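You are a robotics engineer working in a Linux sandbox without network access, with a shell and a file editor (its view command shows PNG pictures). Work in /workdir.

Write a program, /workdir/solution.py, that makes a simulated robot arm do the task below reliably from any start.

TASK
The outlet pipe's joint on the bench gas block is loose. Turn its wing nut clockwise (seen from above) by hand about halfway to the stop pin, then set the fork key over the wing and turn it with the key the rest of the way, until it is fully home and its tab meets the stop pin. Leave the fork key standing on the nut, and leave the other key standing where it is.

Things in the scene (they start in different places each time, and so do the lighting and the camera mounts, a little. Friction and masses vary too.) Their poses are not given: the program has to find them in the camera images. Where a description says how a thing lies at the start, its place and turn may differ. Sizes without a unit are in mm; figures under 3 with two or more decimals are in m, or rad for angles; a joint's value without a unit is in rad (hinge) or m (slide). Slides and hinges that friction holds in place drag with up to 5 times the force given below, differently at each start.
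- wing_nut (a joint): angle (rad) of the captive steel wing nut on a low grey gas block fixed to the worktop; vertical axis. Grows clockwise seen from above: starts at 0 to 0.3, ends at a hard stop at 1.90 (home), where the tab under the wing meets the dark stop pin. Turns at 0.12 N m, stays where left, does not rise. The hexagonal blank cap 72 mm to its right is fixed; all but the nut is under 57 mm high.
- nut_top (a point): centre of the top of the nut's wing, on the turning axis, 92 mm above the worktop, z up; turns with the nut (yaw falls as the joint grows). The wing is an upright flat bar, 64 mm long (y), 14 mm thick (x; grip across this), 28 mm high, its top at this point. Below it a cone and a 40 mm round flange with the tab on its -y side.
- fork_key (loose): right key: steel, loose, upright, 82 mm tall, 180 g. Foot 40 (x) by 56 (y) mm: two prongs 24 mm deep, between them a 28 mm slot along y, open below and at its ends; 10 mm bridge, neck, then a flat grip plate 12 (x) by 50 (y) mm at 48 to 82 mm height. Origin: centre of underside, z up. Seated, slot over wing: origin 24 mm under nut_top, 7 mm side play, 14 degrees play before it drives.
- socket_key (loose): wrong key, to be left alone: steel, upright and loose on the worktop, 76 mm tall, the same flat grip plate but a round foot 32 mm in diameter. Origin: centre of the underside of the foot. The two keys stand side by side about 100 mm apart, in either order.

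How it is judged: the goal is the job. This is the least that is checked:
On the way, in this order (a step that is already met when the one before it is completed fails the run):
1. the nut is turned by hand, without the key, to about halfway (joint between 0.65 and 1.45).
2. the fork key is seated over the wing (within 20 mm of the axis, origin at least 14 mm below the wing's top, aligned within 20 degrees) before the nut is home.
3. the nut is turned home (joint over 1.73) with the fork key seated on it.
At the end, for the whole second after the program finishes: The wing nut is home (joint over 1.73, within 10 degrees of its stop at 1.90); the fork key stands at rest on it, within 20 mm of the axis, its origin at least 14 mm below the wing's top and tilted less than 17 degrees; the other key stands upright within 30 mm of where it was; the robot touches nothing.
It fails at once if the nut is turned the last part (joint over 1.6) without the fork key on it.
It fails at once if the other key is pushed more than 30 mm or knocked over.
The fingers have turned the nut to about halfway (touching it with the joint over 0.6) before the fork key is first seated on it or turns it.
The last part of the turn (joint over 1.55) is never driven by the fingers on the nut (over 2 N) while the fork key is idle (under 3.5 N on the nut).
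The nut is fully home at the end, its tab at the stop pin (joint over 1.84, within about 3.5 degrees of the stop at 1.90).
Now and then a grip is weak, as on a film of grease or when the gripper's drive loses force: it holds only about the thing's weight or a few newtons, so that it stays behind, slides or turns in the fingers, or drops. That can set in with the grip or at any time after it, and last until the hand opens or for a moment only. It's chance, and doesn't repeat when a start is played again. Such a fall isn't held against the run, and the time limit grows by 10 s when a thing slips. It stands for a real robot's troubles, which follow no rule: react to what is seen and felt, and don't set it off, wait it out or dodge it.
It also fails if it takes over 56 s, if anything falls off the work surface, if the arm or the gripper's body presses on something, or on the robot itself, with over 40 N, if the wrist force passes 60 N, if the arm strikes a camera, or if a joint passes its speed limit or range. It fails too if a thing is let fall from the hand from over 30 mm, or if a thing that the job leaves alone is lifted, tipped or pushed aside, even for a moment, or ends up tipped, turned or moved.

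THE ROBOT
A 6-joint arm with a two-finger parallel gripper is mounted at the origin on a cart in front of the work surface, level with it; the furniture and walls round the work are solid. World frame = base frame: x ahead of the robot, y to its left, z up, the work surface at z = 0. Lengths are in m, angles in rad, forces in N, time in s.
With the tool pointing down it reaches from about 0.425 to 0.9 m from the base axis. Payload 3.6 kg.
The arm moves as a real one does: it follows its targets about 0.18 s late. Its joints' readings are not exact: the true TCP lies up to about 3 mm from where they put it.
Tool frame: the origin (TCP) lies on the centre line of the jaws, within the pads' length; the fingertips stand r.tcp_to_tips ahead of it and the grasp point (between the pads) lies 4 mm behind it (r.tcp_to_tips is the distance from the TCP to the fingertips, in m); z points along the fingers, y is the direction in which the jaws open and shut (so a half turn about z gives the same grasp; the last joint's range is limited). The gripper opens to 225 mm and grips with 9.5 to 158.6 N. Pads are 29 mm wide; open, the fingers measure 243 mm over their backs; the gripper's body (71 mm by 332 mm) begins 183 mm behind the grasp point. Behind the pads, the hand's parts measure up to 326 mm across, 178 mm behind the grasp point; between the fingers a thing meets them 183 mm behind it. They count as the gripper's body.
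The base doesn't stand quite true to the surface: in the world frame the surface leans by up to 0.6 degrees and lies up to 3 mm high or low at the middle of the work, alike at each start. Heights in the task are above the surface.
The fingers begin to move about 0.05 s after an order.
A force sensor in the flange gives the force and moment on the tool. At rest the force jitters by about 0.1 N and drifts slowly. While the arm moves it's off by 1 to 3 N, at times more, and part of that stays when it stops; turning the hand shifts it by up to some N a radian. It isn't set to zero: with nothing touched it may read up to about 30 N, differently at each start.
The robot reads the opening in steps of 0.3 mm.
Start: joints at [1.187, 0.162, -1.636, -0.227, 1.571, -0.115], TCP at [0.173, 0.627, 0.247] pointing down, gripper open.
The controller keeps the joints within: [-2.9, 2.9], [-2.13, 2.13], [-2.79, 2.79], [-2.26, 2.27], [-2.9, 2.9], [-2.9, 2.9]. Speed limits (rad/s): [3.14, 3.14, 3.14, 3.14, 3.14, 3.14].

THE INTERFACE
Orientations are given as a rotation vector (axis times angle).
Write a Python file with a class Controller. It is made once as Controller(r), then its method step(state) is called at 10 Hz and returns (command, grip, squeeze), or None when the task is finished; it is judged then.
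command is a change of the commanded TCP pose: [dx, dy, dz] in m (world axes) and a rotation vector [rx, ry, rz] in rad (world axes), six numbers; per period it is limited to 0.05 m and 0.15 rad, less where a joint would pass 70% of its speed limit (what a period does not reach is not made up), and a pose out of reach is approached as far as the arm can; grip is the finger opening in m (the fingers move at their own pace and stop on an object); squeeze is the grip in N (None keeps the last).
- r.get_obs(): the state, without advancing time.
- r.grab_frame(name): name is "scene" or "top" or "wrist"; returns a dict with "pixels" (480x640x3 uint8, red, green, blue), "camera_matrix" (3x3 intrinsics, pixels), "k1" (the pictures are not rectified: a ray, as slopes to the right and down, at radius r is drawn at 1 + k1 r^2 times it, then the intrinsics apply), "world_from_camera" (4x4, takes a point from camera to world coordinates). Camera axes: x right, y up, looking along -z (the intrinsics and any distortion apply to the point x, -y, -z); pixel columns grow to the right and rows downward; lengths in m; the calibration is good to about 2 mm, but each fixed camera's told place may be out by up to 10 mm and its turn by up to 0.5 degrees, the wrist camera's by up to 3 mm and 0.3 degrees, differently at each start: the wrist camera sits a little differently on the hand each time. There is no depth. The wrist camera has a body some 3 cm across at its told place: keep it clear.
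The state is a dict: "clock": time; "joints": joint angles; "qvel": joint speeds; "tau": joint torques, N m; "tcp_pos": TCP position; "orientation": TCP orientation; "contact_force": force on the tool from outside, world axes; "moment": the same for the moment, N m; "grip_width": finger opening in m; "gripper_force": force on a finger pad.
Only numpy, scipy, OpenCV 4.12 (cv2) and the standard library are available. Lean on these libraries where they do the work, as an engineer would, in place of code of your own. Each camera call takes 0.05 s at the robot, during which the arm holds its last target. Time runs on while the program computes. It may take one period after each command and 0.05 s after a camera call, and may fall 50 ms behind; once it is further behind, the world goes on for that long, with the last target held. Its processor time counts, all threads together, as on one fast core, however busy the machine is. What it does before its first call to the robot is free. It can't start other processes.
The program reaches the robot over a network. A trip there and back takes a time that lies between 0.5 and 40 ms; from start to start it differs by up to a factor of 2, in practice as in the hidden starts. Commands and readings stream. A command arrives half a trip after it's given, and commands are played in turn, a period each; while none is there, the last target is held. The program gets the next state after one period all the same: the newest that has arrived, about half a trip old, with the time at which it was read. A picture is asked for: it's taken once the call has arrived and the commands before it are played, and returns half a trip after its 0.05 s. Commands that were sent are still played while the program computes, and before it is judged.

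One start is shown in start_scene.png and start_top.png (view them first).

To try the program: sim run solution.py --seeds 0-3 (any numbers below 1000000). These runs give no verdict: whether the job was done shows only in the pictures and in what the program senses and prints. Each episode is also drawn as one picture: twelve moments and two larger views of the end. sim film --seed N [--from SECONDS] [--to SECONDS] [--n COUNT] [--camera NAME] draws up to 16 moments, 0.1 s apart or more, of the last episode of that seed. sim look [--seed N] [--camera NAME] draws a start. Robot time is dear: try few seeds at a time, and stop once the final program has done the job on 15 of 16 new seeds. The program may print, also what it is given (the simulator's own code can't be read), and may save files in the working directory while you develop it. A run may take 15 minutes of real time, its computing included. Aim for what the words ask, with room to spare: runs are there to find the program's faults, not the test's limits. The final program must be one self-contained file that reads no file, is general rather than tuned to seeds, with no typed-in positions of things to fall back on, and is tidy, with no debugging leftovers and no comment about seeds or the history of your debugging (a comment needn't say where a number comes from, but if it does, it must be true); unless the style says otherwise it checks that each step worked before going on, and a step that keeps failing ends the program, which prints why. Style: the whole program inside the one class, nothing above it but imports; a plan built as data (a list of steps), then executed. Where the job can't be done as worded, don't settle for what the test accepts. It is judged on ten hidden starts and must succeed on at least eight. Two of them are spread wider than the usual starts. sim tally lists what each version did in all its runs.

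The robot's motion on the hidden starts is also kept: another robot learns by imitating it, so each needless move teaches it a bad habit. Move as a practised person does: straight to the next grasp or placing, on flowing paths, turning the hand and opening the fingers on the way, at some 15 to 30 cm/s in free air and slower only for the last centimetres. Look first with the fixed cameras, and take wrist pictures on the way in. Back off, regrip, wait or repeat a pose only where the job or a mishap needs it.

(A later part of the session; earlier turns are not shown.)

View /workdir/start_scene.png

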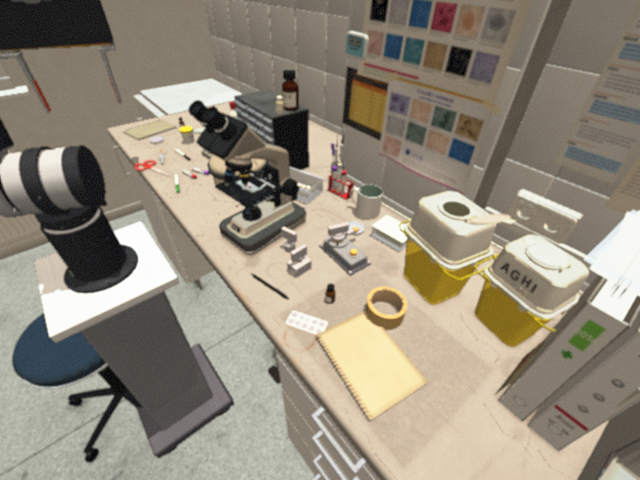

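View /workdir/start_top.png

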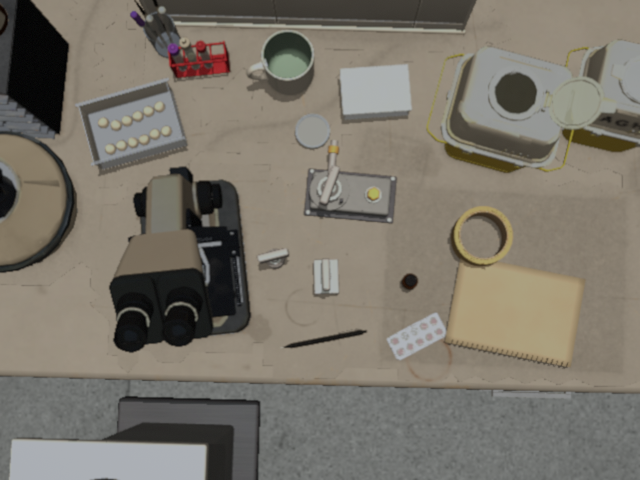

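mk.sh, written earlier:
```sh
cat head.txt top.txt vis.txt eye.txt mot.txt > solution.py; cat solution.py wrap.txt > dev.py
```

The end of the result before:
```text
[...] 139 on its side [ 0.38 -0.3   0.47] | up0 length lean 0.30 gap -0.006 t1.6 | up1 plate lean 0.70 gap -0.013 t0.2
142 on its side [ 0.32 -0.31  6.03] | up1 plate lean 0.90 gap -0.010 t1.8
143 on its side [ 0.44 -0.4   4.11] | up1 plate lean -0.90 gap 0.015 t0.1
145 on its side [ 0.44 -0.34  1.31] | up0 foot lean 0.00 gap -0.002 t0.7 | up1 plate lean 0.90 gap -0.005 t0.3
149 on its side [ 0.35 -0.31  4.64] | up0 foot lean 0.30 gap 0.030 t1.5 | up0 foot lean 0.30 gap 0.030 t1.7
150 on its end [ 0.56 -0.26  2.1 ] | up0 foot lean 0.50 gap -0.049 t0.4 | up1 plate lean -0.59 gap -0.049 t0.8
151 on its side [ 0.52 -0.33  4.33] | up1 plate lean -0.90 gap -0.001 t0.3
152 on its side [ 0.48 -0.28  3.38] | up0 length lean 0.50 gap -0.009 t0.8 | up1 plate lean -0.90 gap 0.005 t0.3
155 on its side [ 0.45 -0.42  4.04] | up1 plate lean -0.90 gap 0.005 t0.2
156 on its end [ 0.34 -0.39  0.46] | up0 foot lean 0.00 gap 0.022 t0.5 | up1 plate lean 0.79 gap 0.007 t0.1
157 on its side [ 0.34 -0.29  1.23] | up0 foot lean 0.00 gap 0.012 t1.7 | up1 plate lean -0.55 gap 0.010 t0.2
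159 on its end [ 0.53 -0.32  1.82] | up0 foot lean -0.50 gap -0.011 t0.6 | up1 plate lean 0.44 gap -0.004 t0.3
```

```bash
cd /workdir; sed "s/^FAULT = None/FAULT = ('open','seat_key',9,2)/" dev.py > devf.py; sim run devf.py --seeds 5 | grep -v -e "nut [0-9o]" -e pads -e survey -e turned
```

```text
seed 5: stopped at 54.68 s: the force at the wrist passed 60 N (54.68 s, 3.92 s of it while the program computed)
  peaks (forces smoothed over 0.04 s; joint_speed as a share of its limit): {'wrist_N': 62.15, 'joint_speed': 0.49}
  printed:
    LOG 4995
    hold {'grip': np.float64(-4.71238898038469), 'lean': np.float64(0.17453292519943295), 'seat': 0.0, 'width': 0.012, 'extra': 0, 'cost': np.float64(1.1616551892129499)} 0.006303179651158022
    key 10.325 standing [ 0.4694 -0.3481  2.6379] [ 0.4693 -0.3484  2.6407] 0.9132643485223877
    key 10.6833 standing [ 0.4693 -0.3484  2.6407] [ 0.4693 -0.3484  2.6468] 0.9057345999438045
    13.1 s, seat the key: the key slipped from the fingers
    finds [('standing', array([ 0.4861, -0.3423,  0.2944]), 0.8321947276866123), ('on its side', array([ 0.4652, -0.3485,  3.5417]), 0.9544211826810425), ('on its end', None, 0.0)]
    righting {'by': 'plate', 'grip': -3.141592653589793, 'lean': -0.545, 'key': array([ 0.4694, -0.3481,  0.3416]), 'place': array([ 0.4788, -0.3447,  0.06  , -2.8   ,  1.045 ,  0.    ]), 'cost': np.float64(1.4358103696182007), 'height': 0.33} 0.0033473434017639893
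    key 17.7333 on its side [ 0.4652 -0.3485  3.5417] [ 0.4648 -0.3486  3.5364] 0.8578164083902734
    key 18.1 on its side [ 0.4648 -0.3486  3.5364] [ 0.4643 -0.3484  3.5406] 0.85371135819913
    20.1 s, stand the key up if it has fallen: the key slipped from the fingers
    finds [('standing', array([ 0.476 , -0.3362,  0.3144]), 0.8706980037387932), ('on its side', array([ 0.455 , -0.3428,  3.452 ]), 0.946762754146547), ('on its end', None, 0.0)]
    righting {'by': 'length', 'grip': -4.71238898038469, 'lean': 0.3, 'key': array([ 0.4694, -0.3481,  3.4832]), 'place': array([ 0.4712, -0.3474,  0.0129, -1.2292,  0.3   ,  0.    ]), 'cost': np.float64(2.4984586178105284), 'height': 0.2} 0.002025923741510536
    key 25.3917 on its side [ 0.455  -0.3428  3.452 ] [ 0.4558 -0.3424  3.4584] 0.827362013566963
    key 25.7583 on its side [ 0.4558 -0.3424  3.4584] [ 0.4557 -0.3426  3.4582] 0.8088461077592906
    righting {'by': 'plate', 'grip': -3.141592653589793, 'lean': -0.545, 'key': array([ 0.4694, -0.3481,  0.3416]), 'place': array([ 0.4788, -0.3447,  0.06  , -2.8   ,  1.045 ,  0.    ]), 'cost': np.float64(0.6300160525021488), 'height': 0.33} -0.003441467258054793
    key 34.1333 on its side [ 0.4694 -0.3481  3.4832] [ 0.4685 -0.351   3.4743] 0.8573178990507277
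    key 34.4917 on its side [ 0.4685 -0.351   3.4743] [ 0.4682 -0.3507  3.4735] 0.8269501947599456
    hold {'grip': np.float64(-1.5707963267948966), 'lean': np.float64(0.3141592653589793), 'seat': 0.0, 'width': 0.012, 'extra': 0, 'cost': np.float64(1.4034877834824928)} 0.011272970814066724
    key 46.1583 standing [ 0.4694 -0.3481  0.3416] [ 0.4695 -0.3475  0.3558] 0.04887573221769659
    key 46.5167 standing [ 0.4694 -0.3481  0.3416] [ 0.4695 -0.3469  0.2812] 0.003308033266366528
    46.7 s, reach the key: the wrist camera does not see it
    key 47.2167 standing [ 0.4694 -0.3481  0.3416] [ 0.4701 -0.3472  0.3162] 0.0017660633972853557
    finds [('standing', array([ 0.5034, -0.3274,  1.6171]), 0.7828999434963299), ('on its side', array([ 0.5057, -0.3104,  1.4755]), 0.9528368189278631), ('on its end', None, 0.0)]
    righting {'by': 'foot', 'grip': 0.0, 'lean': -0.5, 'key': array([ 0.4694, -0.3481, -2.8   ]), 'place': array([ 0.4835, -0.3431,  0.025 , -2.8   , -0.5   ,  0.    ]), 'cost': np.float64(7.76714585140779), 'height': 0.33} -0.015373482018942996
    key 53.6333 on its side [ 0.5057 -0.3104  1.4755] [ 0.5068 -0.3122  1.4758] 0.8627330939610108
    key 54.0 on its side [ 0.5068 -0.3122  1.4758] [ 0.5066 -0.3114  1.4795] 0.7983088325108769
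seed 5 drawn, picture: /workdir/pics/film_25_5.png
1 run
```

```bash
cd /workdir && ls && wc -l *.txt solution.py && cat solution.py | sed -n 1,520p
```

```bash
cd /workdir && cat wrap.txt show.py ed.py mk.sh; sim tally | tail -40
```

```text
L
a.png
b.png
d
dev.py
devf.py
ed.py
eye.txt
head.txt
m.png
m0.png
m1.png
meas.py
meas2.py
mk.sh
mot.txt
o.txt
p0.py
p1.py
pics
show.py
solution.py
start_scene.png
start_top.png
t1.py
t10.py
t11.py
t2.py
t3.py
t4.py
t5.py
t6.py
t7.py
t8.py
t9.py
top.txt
u.py
v.py
vis.txt
wrap.txt
    91 eye.txt
    11 head.txt
   604 mot.txt
    51 o.txt
    89 top.txt
   254 vis.txt
    40 wrap.txt
  1049 solution.py
  2189 total
from collections import deque
from functools import partial
from itertools import count, islice, product

import cv2
import numpy as np
from scipy.optimize import approx_fprime, least_squares
from scipy.spatial.transform import Rotation


class Controller:
    """Turns a wing nut halfway by hand, then home with the fork key.

    Things are found by fitting drawings of their shapes to the pictures. A hand pose is
    (x, y, z, yaw, lean, twist): the hand points down, is turned to the yaw, leans about its
    jaw axis, and is then twisted about its own axis.
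    """

    HALFWAY, HOME, PLAY = 1.0, 1.90, 0.26       # nut angles, and the key's free play
    ZERO = 0.12                                 # at angle 0 the wing is this far clockwise of the pipe
    WING_TOP, WING, SEAT = 0.092, 0.014, 0.068  # wing height and thickness, seated key's height
    ACROSS, ALONG = 0.012, 0.050                # the two widths at which the grip plate can be held
    KEY_GRASP = 0.065                           # TCP height over the key's underside
    HOVER = 0.003                               # the key is turned this far off the wing's top
    SPARE = 0.026                               # finger opening beyond a thing's width
    LEVER = 0.35                                # from the force sensor to the TCP
    SPEED, TURN_RATE = 0.30, 1.3                # peak speeds in free air
    MARGIN, NO_ROOM = 0.006, -0.02              # gaps to the padded obstacles: wanted, and refused
    # How a fallen key lies: its tilt from upright, its turn about its own axis, and three holds on it,
    # each as (distance from the key's underside, TCP height, width).
    LYING = {
        "on its side": dict(tilt=1.84, turn=0.0, plate=(0.060, 0.012, 0.050),
                            foot=(0.026, 0.028, 0.056), length=(0.039, 0.0, 0.085)),
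        "on its end": dict(tilt=1.63, turn=np.pi / 2, plate=(0.060, 0.025, 0.012),
                           foot=(0.026, 0.038, 0.040), length=(0.041, 0.028, 0.083))}
    MIDDLE = 0.041                              # half the key's length
    TRIES = 4

    def __init__(self, r):
        cv2.setNumThreads(1)
        self.r = r
        self.build_shapes()
        self.state = self.sent = self.pose = self.mount = self.correction = None
        self.opening, self.squeeze = 0.225, 25.0
        self.forces, self.bias = deque(maxlen=5), np.zeros((2, 3))
        self.nut = self.key = self.key_home = self.other = self.scope = self.bins = self.hold = None
        self.nut_seen, self.rest = False, "standing"
        self.ground = self.steel = self.nut_lean = self.grip_heading = 0.0
        self.drag = []
        # Each step is (name, action, remedy). An action returns None or what went wrong;
        # the remedy then returns the name of the step to go on from, or None if there is none.
        self.plan = [
            ("survey", self.survey, self.survey_again),
            ("reach the nut", self.reach_nut, self.leave_nut),
            ("grip the wing", self.grip_wing, self.leave_nut),
            ("turn by hand", self.turn_by_hand, self.regrip_wing),
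            ("stand the key up if it has fallen", self.stand_key_up, self.recover_key),
            ("reach the key", self.reach_key, self.recover_key),
            ("grip the key", self.grip_key, self.recover_key),
            ("seat the key", self.seat_key, self.recover_key),
            ("turn home", self.turn_home, self.regrip_key),
            ("let go", self.let_go, self.recover_key),
        ]
        self.program = self.execute()

    def step(self, state):
        self.state = state
        self.forces.append(np.array(state["contact_force"]))
        if self.sent is None:
            self.sent = (np.array(state["tcp_pos"]), Rotation.from_rotvec(state["orientation"]))
            self.pose = np.r_[self.sent[0], self.sent[1].as_euler("ZYX")[:2], 0]
        pose = next(self.program, None)
        if pose is None:
            return None
        self.pose = np.array(pose)
        position, rotation = self.pose[:3].copy(), self.attitude(self.pose)
        command = np.r_[position - self.sent[0], (rotation * self.sent[1].inv()).as_rotvec()]
        self.sent = (position, rotation)
        return command, self.opening, self.squeeze

    def execute(self):
        """Run the plan, yielding one hand pose for each period."""
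        names = [name for name, _, _ in self.plan]
        faults = dict.fromkeys(names, 0)
        index = 0
        while index < len(self.plan):
            name, action, remedy = self.plan[index]
            fault = yield from action()
            if fault is None:
                index += 1
                continue
            faults[name] += 1
            print(f"{self.state['clock']:.1f} s, {name}: {fault}")
            resume = (yield from remedy()) if faults[name] < self.TRIES else None
            if resume is None:
                print(f"Giving up at '{name}': {fault}")
                return
            index = names.index(resume)
        print("Done: the nut is at its stop, with the fork key standing on it.")

    # ------------------------------------------------------------------ shapes

    @staticmethod
    def box(x, y, z, bevel=0.0):
        """Corners of a box, from its three ranges and the bevel of its edges in mm."""
        corners = np.array(list(product(x, y, z)), float)
        if bevel:
            inward = bevel * np.sign(corners.mean(0) - corners)
            corners = np.vstack([corners + inward * keep for keep in 1 - np.eye(3)])
        return corners / 1000

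    @staticmethod
    def drum(x, y, radius, z, sides=16):
        """Corners of an upright prism, from its sizes in mm."""
        turns = np.arange(sides) * 2 * np.pi / sides
        return np.array([(x + radius * np.cos(a), y + radius * np.sin(a), h)
                         for a in turns for h in z]) / 1000

    def build_shapes(self):
        """Each shape is a list of (material, convex part), the lowest part first."""
        box, drum = self.box, self.drum
        steel, paint, brass = 0, 1, 2
        lying = [2, 1, 0]
        plate = box((-5.4, 5.4), (-24.4, 24.4), (0, 33.4), 3.5)
        self.block = [
            (paint, box((-38.7, 38.7), (-108.2, 38.6), (0, 4))),
            (paint, box((-29, 29), (-99, 29), (4, 30))),
            (paint, drum(0, 0, 33, (28, 33))),
            (steel, drum(0, -72, 14, (30, 33))),
            (brass, drum(0, -72, 10.6, (33, 42), 6)),
            (steel, drum(39, 0, 6, (10, 84))[:, lying]),
            (brass, drum(39, 0, 8, (59.5, 71.5))[:, lying]),
            (steel, drum(0, 0, 19.7, (44, 51.5)))]
        self.wing = [(steel, box((-6.5, 6.5), (-31.5, 31.5), (64, 91.5), 4))]
        self.fork = [
            (steel, box((-19.4, -14.6), (-27.4, 27.4), (0, 30), 1.5)),
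            (steel, box((14.6, 19.4), (-27.4, 27.4), (0, 30), 1.5)),
            (steel, box((-19.4, 19.4), (-27.4, 27.4), (24, 33.4), 1.5)),
            (steel, drum(0, 0, 8, (34, 48), 8)),
            (steel, plate + [0, 0, 0.048])]
        self.socket = [
            (steel, drum(0, 0, 15.5, (0, 28))),
            (steel, drum(0, 0, 8, (28, 42), 8)),
            (steel, plate + [0, 0, 0.042])]
        self.dish = [(steel, drum(0, 0, 27, (20, 30)))]
        beige, grey, black = 0, 1, 2
        face = np.vstack([box((-135,), (-59, 59), (318,)), box((-62,), (-59, 59), (378,))])
        self.microscope = [
            (grey, box((-122, 122), (-78, 78), (0, 40))),
            (black, box((55, 105), (-68, 68), (85, 135))),
            (black, box((-105, 20), (-82, 62), (175, 203))),
            (beige, np.vstack([box((45, 100), (-25, 25), (40,)), box((45, 85), (-25, 25), (250,))])),
            (beige, np.vstack([box((-100, 10), (-30, 30), (230, 290)), box((80,), (-23, 23), (230, 255))])),
            (beige, np.vstack([face, box((-100, 2), (-42, 42), (280, 305))])),
            (black, np.vstack([face, box((-120,), (-55, 55), (300,))]))] + [
            (black, np.vstack([drum(-95, y, 20, (350,), 8), drum(-140, y, 9, (405,), 8),
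                               drum(-124, y, 10, (425,), 8), drum(-128, y, 17, (413,), 8)]))
            for y in (-28, 28)]

    @staticmethod
    def placed(shape, position, rotation):
        """A shape carried to a position and turned by a matrix."""
        return [(material, part @ rotation.T + position) for material, part in shape]

    @staticmethod
    def spin(yaw):
        return Rotation.from_rotvec([0, 0, yaw]).as_matrix()

    def standing(self, shape, pose, height=0.0):
        """A shape set upright at (x, y, yaw)."""
        return self.placed(shape, [pose[0], pose[1], height], self.spin(pose[2]))

    def gas_block(self, pose, height=0.0):
        """The block at (x, y, yaw) with its nut at the angle pose[3]."""
        wing = (pose[0], pose[1], pose[2] - self.ZERO - pose[3] + np.pi / 2)
        return self.standing(self.block, pose, height) + self.standing(self.wing, wing, height)

    def fork_at(self, rest, pose):
        """The fork key at (x, y, yaw) in one of its ways of resting.

        A fallen key's pose gives its middle and the direction of its top.
        """
        if rest not in self.LYING:
            return self.standing(self.fork, pose, self.ground + self.SEAT * (rest == "seated"))
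        fallen = Rotation.from_euler("YZ", [self.LYING[rest]["tilt"], self.LYING[rest]["turn"]]).as_matrix()
        parts = self.placed(self.fork, -fallen[:, 2] * self.MIDDLE, fallen)
        return self.standing(parts, pose, self.ground - min(part[:, 2].min() for _, part in parts))

    # ------------------------------------------------------------------ vision

    @staticmethod
    def project(view, points):
        pose, matrix = view["world_from_camera"], view["camera_matrix"]
        local = (points - pose[:3, 3]) @ pose[:3, :3]
        slope = local[:, :2] / local[:, 2:] * [-1, 1]
        slope *= 1 + view["k1"] * np.minimum((slope ** 2).sum(1, keepdims=True), 1.5)
        return slope * matrix.diagonal()[:2] + matrix[:2, 2]

    @staticmethod
    def unproject(view, pixel, height):
        """The (x, y) at which a pixel's ray crosses a height."""
        pose = view["world_from_camera"]
        slope = cv2.undistortPoints(np.array([[pixel]], float), view["camera_matrix"],
                                    np.array([view["k1"], 0, 0, 0])).ravel()
        ray = pose[:3, :3] @ [slope[0], -slope[1], -1]
        return (pose[:3, 3] + ray * (height - pose[2, 3]) / ray[2])[:2]

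    @staticmethod
    def develop(frame):
        """Add colour ratios, which shadows hardly change, and darkness to a picture."""
        light = cv2.log(cv2.GaussianBlur(frame["pixels"].astype(np.float32), (0, 0), 0.8) + 4)
        ratios = cv2.transform(light, np.array([[-1, 0, 1], [-0.5, 1, -0.5], [-0.33, -0.34, -0.33]]))
        ratios -= np.median(ratios[60:360:4, 160:480:4].reshape(-1, 3), axis=0)
        return dict(frame, tint=np.clip(ratios[..., :2], -0.2, 0.25),
                    dark=np.clip(ratios[..., 2:], 0, 1.2) * 0.15,
                    red=np.clip(light[..., :1] - light[..., 1:2] - 0.2, 0, 0.6) * 0.3,
                    clear=np.full(light.shape[:2], 255, np.uint8))

    def draw(self, view, parts, corner, size):
        """Paint parts into a window of a picture, one channel for each material."""
        canvas = np.zeros((2 * size[1], 2 * size[0], 3), np.uint8)
        pixels = self.project(view, np.vstack([p for _, p in parts])) - corner
        pixels = np.rint((2 * pixels + 0.5) * 16).astype(np.int32)
        first = 0
        for material, part in parts:
            outline = cv2.convexHull(pixels[first:first + len(part)])
            first += len(part)
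            cv2.fillConvexPoly(canvas, outline, [255 * (material == k) for k in range(3)], cv2.LINE_AA, 4)
        return cv2.resize(canvas, None, fx=0.5, fy=0.5, interpolation=cv2.INTER_AREA)

    def window(self, view, parts, margin):
        """Corner and size of the part of a picture that shows the parts."""
        pixels = self.project(view, np.vstack([p for _, p in parts]))
        low = np.clip(pixels.min(0) - margin, 0, [638, 478]).astype(int)
        high = np.clip(pixels.max(0) + margin, low + 2, [640, 480]).astype(int)
        return low, high - low

    def fit(self, view, model, guess, steps, channel="tint", reach=6, rounds=8):
        """Adjust a model's parameters until its drawing matches the picture.

        Returns them with the share of the contrast near its outlines that it explains.
        """
        guess, steps = np.array(guess, float), np.array(steps)
        corner, size = self.window(view, model(guess), reach + 4)
        area = np.s_[corner[1]:corner[1] + size[1], corner[0]:corner[0] + size[0]]
        edges = cv2.morphologyEx(self.draw(view, model(guess), corner, size), cv2.MORPH_GRADIENT,
                                 np.ones((2 * reach + 1,) * 2, np.uint8)).max(2) > 128
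        used = np.flatnonzero(edges & (view["clear"][area] > 0))
        if len(used) < max(100, 0.3 * edges.sum()):
            return guess, 0.0
        used = used[::len(used) // 4000 * 2 + 1]
        seen = view[channel][area].reshape(size.prod(), -1)[used]

        def misfit(change):
            drawing = self.draw(view, model(guess + change * steps), corner, size)
            shares = cv2.GaussianBlur(drawing, (0, 0), 1.0).reshape(-1, 3)[used] / 255
            shares = np.column_stack([shares, np.ones(len(used))])
            colours = np.linalg.solve(shares.T @ shares + 0.01 * np.eye(4), shares.T @ seen)
            return (shares @ colours - seen).ravel()

        best = least_squares(misfit, np.zeros(len(guess)), lambda c: approx_fprime(c, misfit, 1.0),
                             loss="soft_l1", f_scale=0.03, x_scale=4.0, ftol=1e-3, max_nfev=rounds)
        return guess + best.x * steps, 1 - (best.fun ** 2).sum() / (((seen - seen.mean(0)) ** 2).sum() + 1e-9)

    def search(self, view, image, model, tones, near, yaws, number):
        """Best matches (x, y, yaw) of a model, drawn in the given tones, anywhere in an image."""
        small = cv2.resize(image, None, fx=0.5, fy=0.5, interpolation=cv2.INTER_AREA)
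        matches = []
        for yaw in yaws:
            parts = model((near[0], near[1], yaw))
            corner, size = self.window(view, parts, 6)
            pattern = self.draw(view, parts, corner, size // 2 * 2) @ np.float32(tones) / 255
            pattern = cv2.resize(pattern, None, fx=0.5, fy=0.5, interpolation=cv2.INTER_AREA)
            cost = cv2.matchTemplate(small, pattern, cv2.TM_SQDIFF) / (pattern ** 2).sum()
            height = np.mean([p[:, 2].mean() for _, p in parts])
            anchor = self.project(view, np.array([[near[0], near[1], height]]))[0] - corner
            for _ in range(number):
                low, _, spot, _ = cv2.minMaxLoc(cost)
                cv2.circle(cost, spot, 10, 9.0, -1)
                matches.append((low, *self.unproject(view, 2 * np.array(spot) + anchor, height), yaw))
        found = []
        for _, *pose in sorted(matches):
            if all(np.hypot(pose[0] - other[0], pose[1] - other[1]) > 0.03 for other in found):
                found.append(np.array(pose))
        return found[:number]

    def find_block(self, view):
        centre = self.unproject(view, (320, 240), 0.0)
        image = np.clip(view["tint"][..., 0] / 0.1, -1, 1)
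        guesses = self.search(view, image, lambda p: self.gas_block((*p, 0.15)), (1, 1, -1), centre,
                              np.radians(np.arange(-45, 46, 9)), 2)
        return max((self.fit(view, lambda p: self.gas_block((*p, 0.15)), g, (0.001, 0.001, 0.015))
                    for g in guesses), key=lambda result: result[1])

    def steel_tint(self, view):
        """The steel's tint in a picture, read off the nut."""
        nut = self.draw(view, self.standing(self.block[-1:], self.nut), 0, (640, 480))[..., 0] > 128
        return max(np.median(view["tint"][..., 0][nut]), 0.04)

    def steel_image(self, view, known):
        """How steel-like each pixel is, from 0 to 1; a half on the hand and on the things already known."""
        image = np.clip((view["tint"][..., 0] / self.steel - 0.2) / 0.5, 0, 1).astype(np.float32)
        known = known + self.gas_block(self.nut)
        if self.scope is not None:
            known += self.standing(self.microscope, self.scope)
        image[(self.draw(view, known, 0, (640, 480)).max(2) > 0) | (view["clear"] == 0)] = 0.5
        return image

    def find_key(self, view, image, model, near, yaws):
        """Pose and match of the best likeness of a key in the steel image, within reach of the nut."""
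        fits = []
        for guess in self.search(view, image, model, (1, 1, 1), near, yaws, 5):
            if np.linalg.norm(guess[:2] - self.nut[:2]) < 0.35:
                pose = guess
                for reach in (8, 4):
                    pose, _ = self.fit(view, model, pose, (0.001, 0.001, 0.04), reach=reach)
                match = self.overlap(view, image, model(pose))
                if match > self.overlap(view, image, self.standing(self.dish, pose)):
                    fits.append((pose, match))
        return max(fits, key=lambda result: result[1], default=(None, 0.0))

    def overlap(self, view, image, parts):
        """Intersection over union of a steel thing's outline and the steel seen at and round it."""
        corner, size = self.window(view, parts, 8)
        drawn = self.draw(view, parts, corner, size)[..., 0] / 255
        seen = image[corner[1]:corner[1] + size[1], corner[0]:corner[0] + size[0]]
        used = (cv2.dilate(drawn, np.ones((9, 9), np.uint8)) > 0) & (seen != 0.5)
        if drawn[used].sum() <= 0.6 * drawn.sum():
            return 0.0
        return float(np.minimum(seen, drawn)[used].sum() / np.maximum(seen, drawn)[used].sum())

    def find_bins(self, view):
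        """Points (x, y, z, padding) of a fence as high as the sharps bins, along their yellow parts."""
        light = np.log(cv2.blur(view["pixels"], (2, 2)) + np.float32(4))
        red, green, blue = np.moveaxis(light - np.median(light[60:360:4, 160:480:4], axis=(0, 1)), 2, 0)
        rows, columns = np.nonzero(green - blue - 1.5 * np.maximum(red - green, 0) > 0.24)
        cells, counts = np.unique(np.column_stack([columns, rows]) // 12, axis=0, return_counts=True)
        spots = [self.unproject(view, cell, 0.15) for cell in cells[counts > 8] * 12 + 6]
        return np.array([(*spot, height, 0.008) for spot in spots for height in (0.15, 0.18, 0.215)
                         if 0.11 < np.linalg.norm(spot - self.nut[:2]) < 0.45]).reshape(-1, 4)

    def find_microscope(self, view):
        """Pose of the tall dark obstacle beside the work, if there is one."""
        def model(pose):
            return self.standing(self.microscope, pose)

        image = view["dark"][..., 0] / 0.18
        _, _, stats, centres = cv2.connectedComponentsWithStats((image > 0.6).astype(np.uint8))
        large = [self.unproject(view, c, 0.25) for c, s in zip(centres[1:], stats[1:]) if s[cv2.CC_STAT_AREA] > 4000]
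        if not large:
            return None
        near = min(large, key=lambda c: np.linalg.norm(c - self.nut[:2]))
        guess, = self.search(view, image, model, (0, 0.6, 1), near, np.radians(np.arange(-30, 31, 10)), 1)
        return self.fit(view, model, guess, (0.001, 0.001, 0.01), "dark")[0]

    def wrist_view(self):
        """A wrist picture, with the hand's pose and opening at that time."""
        frame = self.r.grab_frame("wrist")
        return dict(frame, opening=self.r.get_obs()["grip_width"])

    def calibrate(self, frame):
        """Find where the wrist camera really sits on the still, open hand, from the red pads."""
        hand = np.eye(4)
        hand[:3, :3] = Rotation.from_rotvec(self.state["orientation"]).as_matrix()
        hand[:3, 3] = self.state["tcp_pos"]
        self.mount = np.linalg.inv(hand) @ frame["world_from_camera"]
        inner = 500 * frame["opening"] + 0.8
        pads = [(0, self.box((-13.4, 13.4), (side * inner, side * (inner + 1)), (-96, 8))) for side in (-1, 1)]
        shift, match = self.fit(dict(self.develop(frame), world_from_camera=self.mount),
                                lambda s: self.placed(pads, -s, np.eye(3)), np.zeros(3), [0.0005] * 3, "red", 10, 12)
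        print('pads', shift, match)
        self.correction = np.eye(4)
        if match > 0.8:
            self.correction[:3, 3] = self.mount[:3, :3].T @ shift

    def prepare(self, frame):
        """Develop a wrist picture, correct its camera's pose and mask out the hand."""
        view = self.develop(dict(frame, world_from_camera=frame["world_from_camera"] @ self.correction))
        inner = 500 * frame["opening"]
        fingers = [(0, self.box((-17, 17), (side * (inner - 1), side * (inner + 12)), (-190, 10))) for side in (-1, 1)]
        on_hand = dict(view, world_from_camera=self.mount @ self.correction)
        view["clear"][self.draw(on_hand, fingers, 0, (640, 480))[..., 0] > 0] = 0
        view["clear"][360:] = 0
        return view

    def see_nut(self, view):
        """Refine the nut from a wrist picture. What the top camera found shifts along with it."""
        def model(p):
            return self.gas_block(p, p[4])

        pose = np.r_[self.nut, self.ground]
        if not self.nut_seen:
            pose[:2], _ = self.fit(view, lambda p: model(np.r_[p, pose[2:]]), pose[:2], (0.004, 0.004), reach=24)
        pose, match = self.fit(view, model, pose, (0.0008, 0.0008, 0.01, 0.05, 0.003))
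        print('nut', self.state['clock'], pose, match)
        if match < 0.6:
            return False
        for thing in (self.key, self.key_home, self.other, self.scope, self.bins):
            if thing is not None:
                thing[..., :2] += pose[:2] - self.nut[:2]
        self.nut, self.nut_seen = np.r_[pose[:3], np.clip(pose[3], 0.0, max(0.3, self.nut[3]))], True
        self.ground, self.steel = np.clip(pose[4], -0.006, 0.007), self.steel_tint(view)
        return True

    def see_key(self, view):
        """Refine the key from a wrist picture. Returns whether it is about where it should be."""
        under = self.gas_block(self.nut, self.ground) if self.rest == "seated" else []
        pose = self.key
        for reach in (12, 4):
            pose, match = self.fit(view, lambda p: under + self.fork_at(self.rest, p), pose,
                                   (0.0008, 0.0008, 0.02), reach=reach)
        print('key', self.state['clock'], self.rest, self.key, pose, match)
        if match > 0.65:
            self.key = pose
        return match > 0.65

    def see_key_on_nut(self, view, yaw):
        """Pose of a key on the nut, and the share of steel where it would hide the worktop (None if nowhere)."""
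        bare = self.gas_block(self.nut, self.ground)
        pose, _ = self.fit(view, lambda p: bare + self.fork_at("seated", p), [*self.nut[:2], yaw], (0.0008, 0.0008, 0.03))
        block, key = (self.draw(view, parts, 0, (640, 480)).max(2) for parts in (bare, self.fork_at("seated", pose)))
        telling = (key > 250) & (block == 0) & (view["clear"] > 0)
        if telling.sum() < 40:
            return pose, None
        print('on nut', pose - [*self.nut[:2], yaw], telling.sum(), (view["tint"][telling, 0] > 0.5 * self.steel).mean())
        if np.linalg.norm(pose[:2] - self.nut[:2]) > 0.02:
            return pose, 0.0
        return pose, (view["tint"][telling, 0] > 0.5 * self.steel).mean()

    def see_lost_key(self, view, near):
        """Search a wrist picture for the key, however it rests. Returns whether it was found."""
        image, finds = self.steel_image(view, self.standing(self.socket, self.other)), []
        for rest in ("standing", *self.LYING):
            yaws = np.arange(12 if rest == "standing" else 24) * np.pi / 12
            finds.append((rest, *self.find_key(view, image, partial(self.fork_at, rest), near, yaws)))
        print('finds', finds)
        rest, pose, match = max(finds, key=lambda find: find[2])
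        if match < 0.8:
            rest = "seated"
            pose, share = self.see_key_on_nut(view, self.nut[2] - self.ZERO - self.nut[3] + np.pi / 2)
            if share is None or share < 0.85:
                return False
        self.rest, self.key = rest, pose
        return True

    # ------------------------------------------------------------------ paths and clearance

    @staticmethod
    def attitude(poses):
        poses = np.asarray(poses, float)
        angles = np.stack([poses[..., 3], poses[..., 4], -poses[..., 5]], axis=-1)
        return Rotation.from_euler("ZYZ", angles) * Rotation.from_rotvec([np.pi, 0, 0])

    @staticmethod
    def raised(pose, rise):
        return pose + [0, 0, rise, 0, 0, 0]

    @staticmethod
    def blend(start, strokes):
        """Poses, one a period, of overlapping smooth strokes (change, begin, duration)."""
        times = np.arange(1, np.ceil(10 * max(t + span for _, t, span in strokes)) + 1) / 10
        path = np.tile(start, (len(times), 1))
        for change, begin, span in strokes:
            u = np.clip((times - begin) / span, 0, 1)
            path += np.outer(u * u * (3 - 2 * u), change)
        return path

    def duration(self, change, least):
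        turn = np.hypot(max(abs(change[3] - change[5]), abs(change[3])), 1.6 * change[4])
        return max(1.5 * np.linalg.norm(change[:3]) / self.SPEED, 1.5 * turn / self.TURN_RATE, least)

    def line(self, start, goal, least=0.5):
        return self.blend(start, [(goal - start, 0, self.duration(goal - start, least))])

    def hop(self, start, goal, height):
        """Up, across and down in one flowing move."""
        up = self.raised(np.zeros(6), max(height - start[2], 0))
        down = self.raised(np.zeros(6), goal[2] - start[2] - up[2])
        across = goal - start - up - down
        rise, cross = self.duration(up, 0.7), self.duration(across, 0.6)
        leave = 0.55 * rise if up[2] > 0.01 else 0.0
        fall = self.duration(down, 1.1 if down[2] < -0.01 else 0.3)
        return self.blend(start, [(up, 0, rise), (across, leave, cross), (down, leave + cross - 0.3, fall)])

    def swing(self, start, goal, height, overlap):
        """Round the base in an arc, over the bench's clutter, and down to the goal."""
        first, last = (np.r_[np.hypot(*p[:2]), np.arctan2(p[1], p[0]), p[2:]] for p in (start, goal))
        radius, change = 0.55, last - first
        span = max(1.4 * radius * abs(change[1]) / self.SPEED, 2.0)
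        end = 0.3 + span
        path = self.blend(first, [([radius - first[0], 0, height - first[2], 0, 0, 0], 0, 1.6),
                                  (change * [0, 1, 0, 1, 0, 1], 0.3, span),
                                  ([last[0] - radius, 0, 0, 0, change[4], 0], end - 1.5, 1.7),
                                  ([0, 0, last[2] - height, 0, 0, 0], end - overlap, 2.3)])
        path[:, :2] = path[:, :1] * np.column_stack([np.cos(path[:, 1]), np.sin(path[:, 1])])
        return path

    @staticmethod
    def cloud(parts, padding, spacing):
        """Points (x, y, z, padding) spread through convex parts, the outermost in each cell."""
        shares, points = np.linspace(0, 1, 13)[:, None, None], []
        for _, part in parts:
            first, second = np.triu_indices(len(part), 1)
            points.append((part[first] * shares + part[second] * (1 - shares)).reshape(-1, 3))
        points = np.vstack(points)
        points = points[np.argsort(-np.linalg.norm(points - points.mean(0), axis=1))]
        cells = np.ravel_multi_index(((points - points.min(0)) / spacing).astype(int).T, (99, 99, 99))
        points = points[np.unique(cells, return_index=True)[1]]
        return np.column_stack([points, np.full(len(points), padding)])

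    def obstacles(self):
        tall = [] if self.scope is None else [self.cloud(self.standing(self.microscope, self.scope), 0.014, 0.025)]
        return np.vstack(tall + [self.bins, self.cloud(self.standing(self.socket, self.other), 0.002, 0.012)])

    def clearance(self, poses, opening, points):
        """For each pose, the gap between the robot and the points; negative if out of range."""
        axes = self.attitude(poses).as_matrix()
        tcp, pointing = poses[:, :3], axes[:, :, 2]
        wrist = tcp - 0.38 * pointing
        radius = np.hypot(wrist[:, 0], wrist[:, 1])
```

```text


import pickle as _pk, os as _os, time as _tm, hashlib as _hl
np.set_printoptions(precision=4, suppress=True, linewidth=200)
_Base = Controller
FAULT = None
class _R:
    def __init__(s, r, c): s._r = r; s._c = c
    def __getattr__(s, n): return getattr(s._r, n)
    def grab_frame(s, n):
        f = s._r.grab_frame(n)
        s._c._put(('f', dict(f, name=n, st=s._r.get_obs(), step=s._c._name())))
        return f
class Controller(_Base):
    def __init__(s, r):
        s._id = '%04d' % (int(_tm.time() * 1000) % 10000); print('LOG', s._id); s._f = open(f'/workdir/d/q{s._id}.pkl', 'wb')
        super().__init__(_R(r, s))
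    def _name(s):
        g = s.program.gi_yieldfrom
        return g.__name__ if g else '-'
    def step(s, st):
        t = _tm.process_time()
        try:
            out = super().step(st)
        except Exception:
            import traceback; print(traceback.format_exc()); out = None
        if out is not None and FAULT:
            out = s._fault(st, out)
        s._put(('l', dict(st=st, pose=s.pose.copy(), name=s._name(), load=s.push(), head=s.heading(), cpu=_tm.process_time() - t, op=s.opening, tw=s.torque(0.052 if s.rest == 'seated' else 0))))
        return out
    def _put(s, x):
        _pk.dump(x, s._f); s._f.flush()
    _n = 0
    def _fault(s, st, out):
        kind, step, at, span = FAULT
        if s._name() == step or s._n > at: s._n += 1
        if at < s._n <= at + span:
            if kind == 'open': return out[0], st['grip_width'] * 0 + s.hold['width'] + 0.003, out[2]
            if kind == 'wing': return out[0], 0.03, out[2]
        return out
from u import *
import sys
L,F=load(sys.argv[1])
t0,t1=float(sys.argv[2]),float(sys.argv[3])
np.set_printoptions(precision=1,floatmode='fixed')
for l in L:
    s=l['st']
    if t0<=s['clock']<=t1: print('%5.2f %-9s z%.0f yaw%.3f'%(s['clock'],l['name'][:9],l['pose'][2]*1e3,l['pose'][3]-l['pose'][5]),'err',(s['tcp_pos']-l['pose'][:3])*1e3,'h%.3f'%l['head'],'F',l['load'][:3],'Mz%.2f w%.1f g%.0f cpu%.0f'%(l['tw'],s['grip_width']*1e3,s['gripper_force'],l['cpu']*1e3))
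def sub(fn,*prs):
    s=open(fn).read()
    for a,b in prs:
        assert a in s,a
        s=s.replace(a,b)
    open(fn,'w').write(s)
def cut(fn,a,b,new):
    s=open(fn).read();i=s.index(a);j=s.index(b,i) if b else len(s)
    open(fn,'w').write(s[:i]+new+s[j:])
cat head.txt top.txt vis.txt eye.txt mot.txt > solution.py; cat solution.py wrap.txt > dev.py
version 1, p0.py: 2 runs, on seeds 0-1; peak wrist force 0 N, highest fall 0 mm, largest shift of a thing to be left alone 0 mm
version 2, p1.py: 1 runs, on seeds 0; peak wrist force 4 N, highest fall 0 mm, largest shift of a thing to be left alone 0 mm
version 3, dev.py: 1 runs, on seeds 0; peak wrist force 26 N, highest fall 0 mm, largest shift of a thing to be left alone 0 mm
version 4, dev.py: 4 runs, on seeds 1-4; peak wrist force 0 N, highest fall 0 mm, largest shift of a thing to be left alone 0 mm
version 5, dev.py: 4 runs, on seeds 1-4; peak wrist force 62 N, highest fall 1 mm, largest shift of a thing to be left alone 0 mm
version 6, dev.py: 1 runs, on seeds 2; peak wrist force 53 N, highest fall 0 mm, largest shift of a thing to be left alone 0 mm
version 7, dev.py: 3 runs, on seeds 2-4; peak wrist force 14 N, highest fall 0 mm, largest shift of a thing to be left alone 0 mm
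version 8, devf.py: 2 runs, on seeds 5-6; peak wrist force 8 N, highest fall 91 mm, largest shift of a thing to be left alone 0 mm
version 9, devf.py: 3 runs, on seeds 5,7-8; peak wrist force 31 N, highest fall 92 mm, largest shift of a thing to be left alone 0 mm
version 10, devf.py: 2 runs, on seeds 5,8; peak wrist force 31 N, highest fall 86 mm, largest shift of a thing to be left alone 0 mm
version 11, devf.py: 1 runs, on seeds 5; peak wrist force 7 N, highest fall 56 mm, largest shift of a thing to be left alone 0 mm
version 12, devf.py: 1 runs, on seeds 5; peak wrist force 62 N, highest fall 63 mm, largest shift of a thing to be left alone 0 mm
The program as it stands hasn't run.
```

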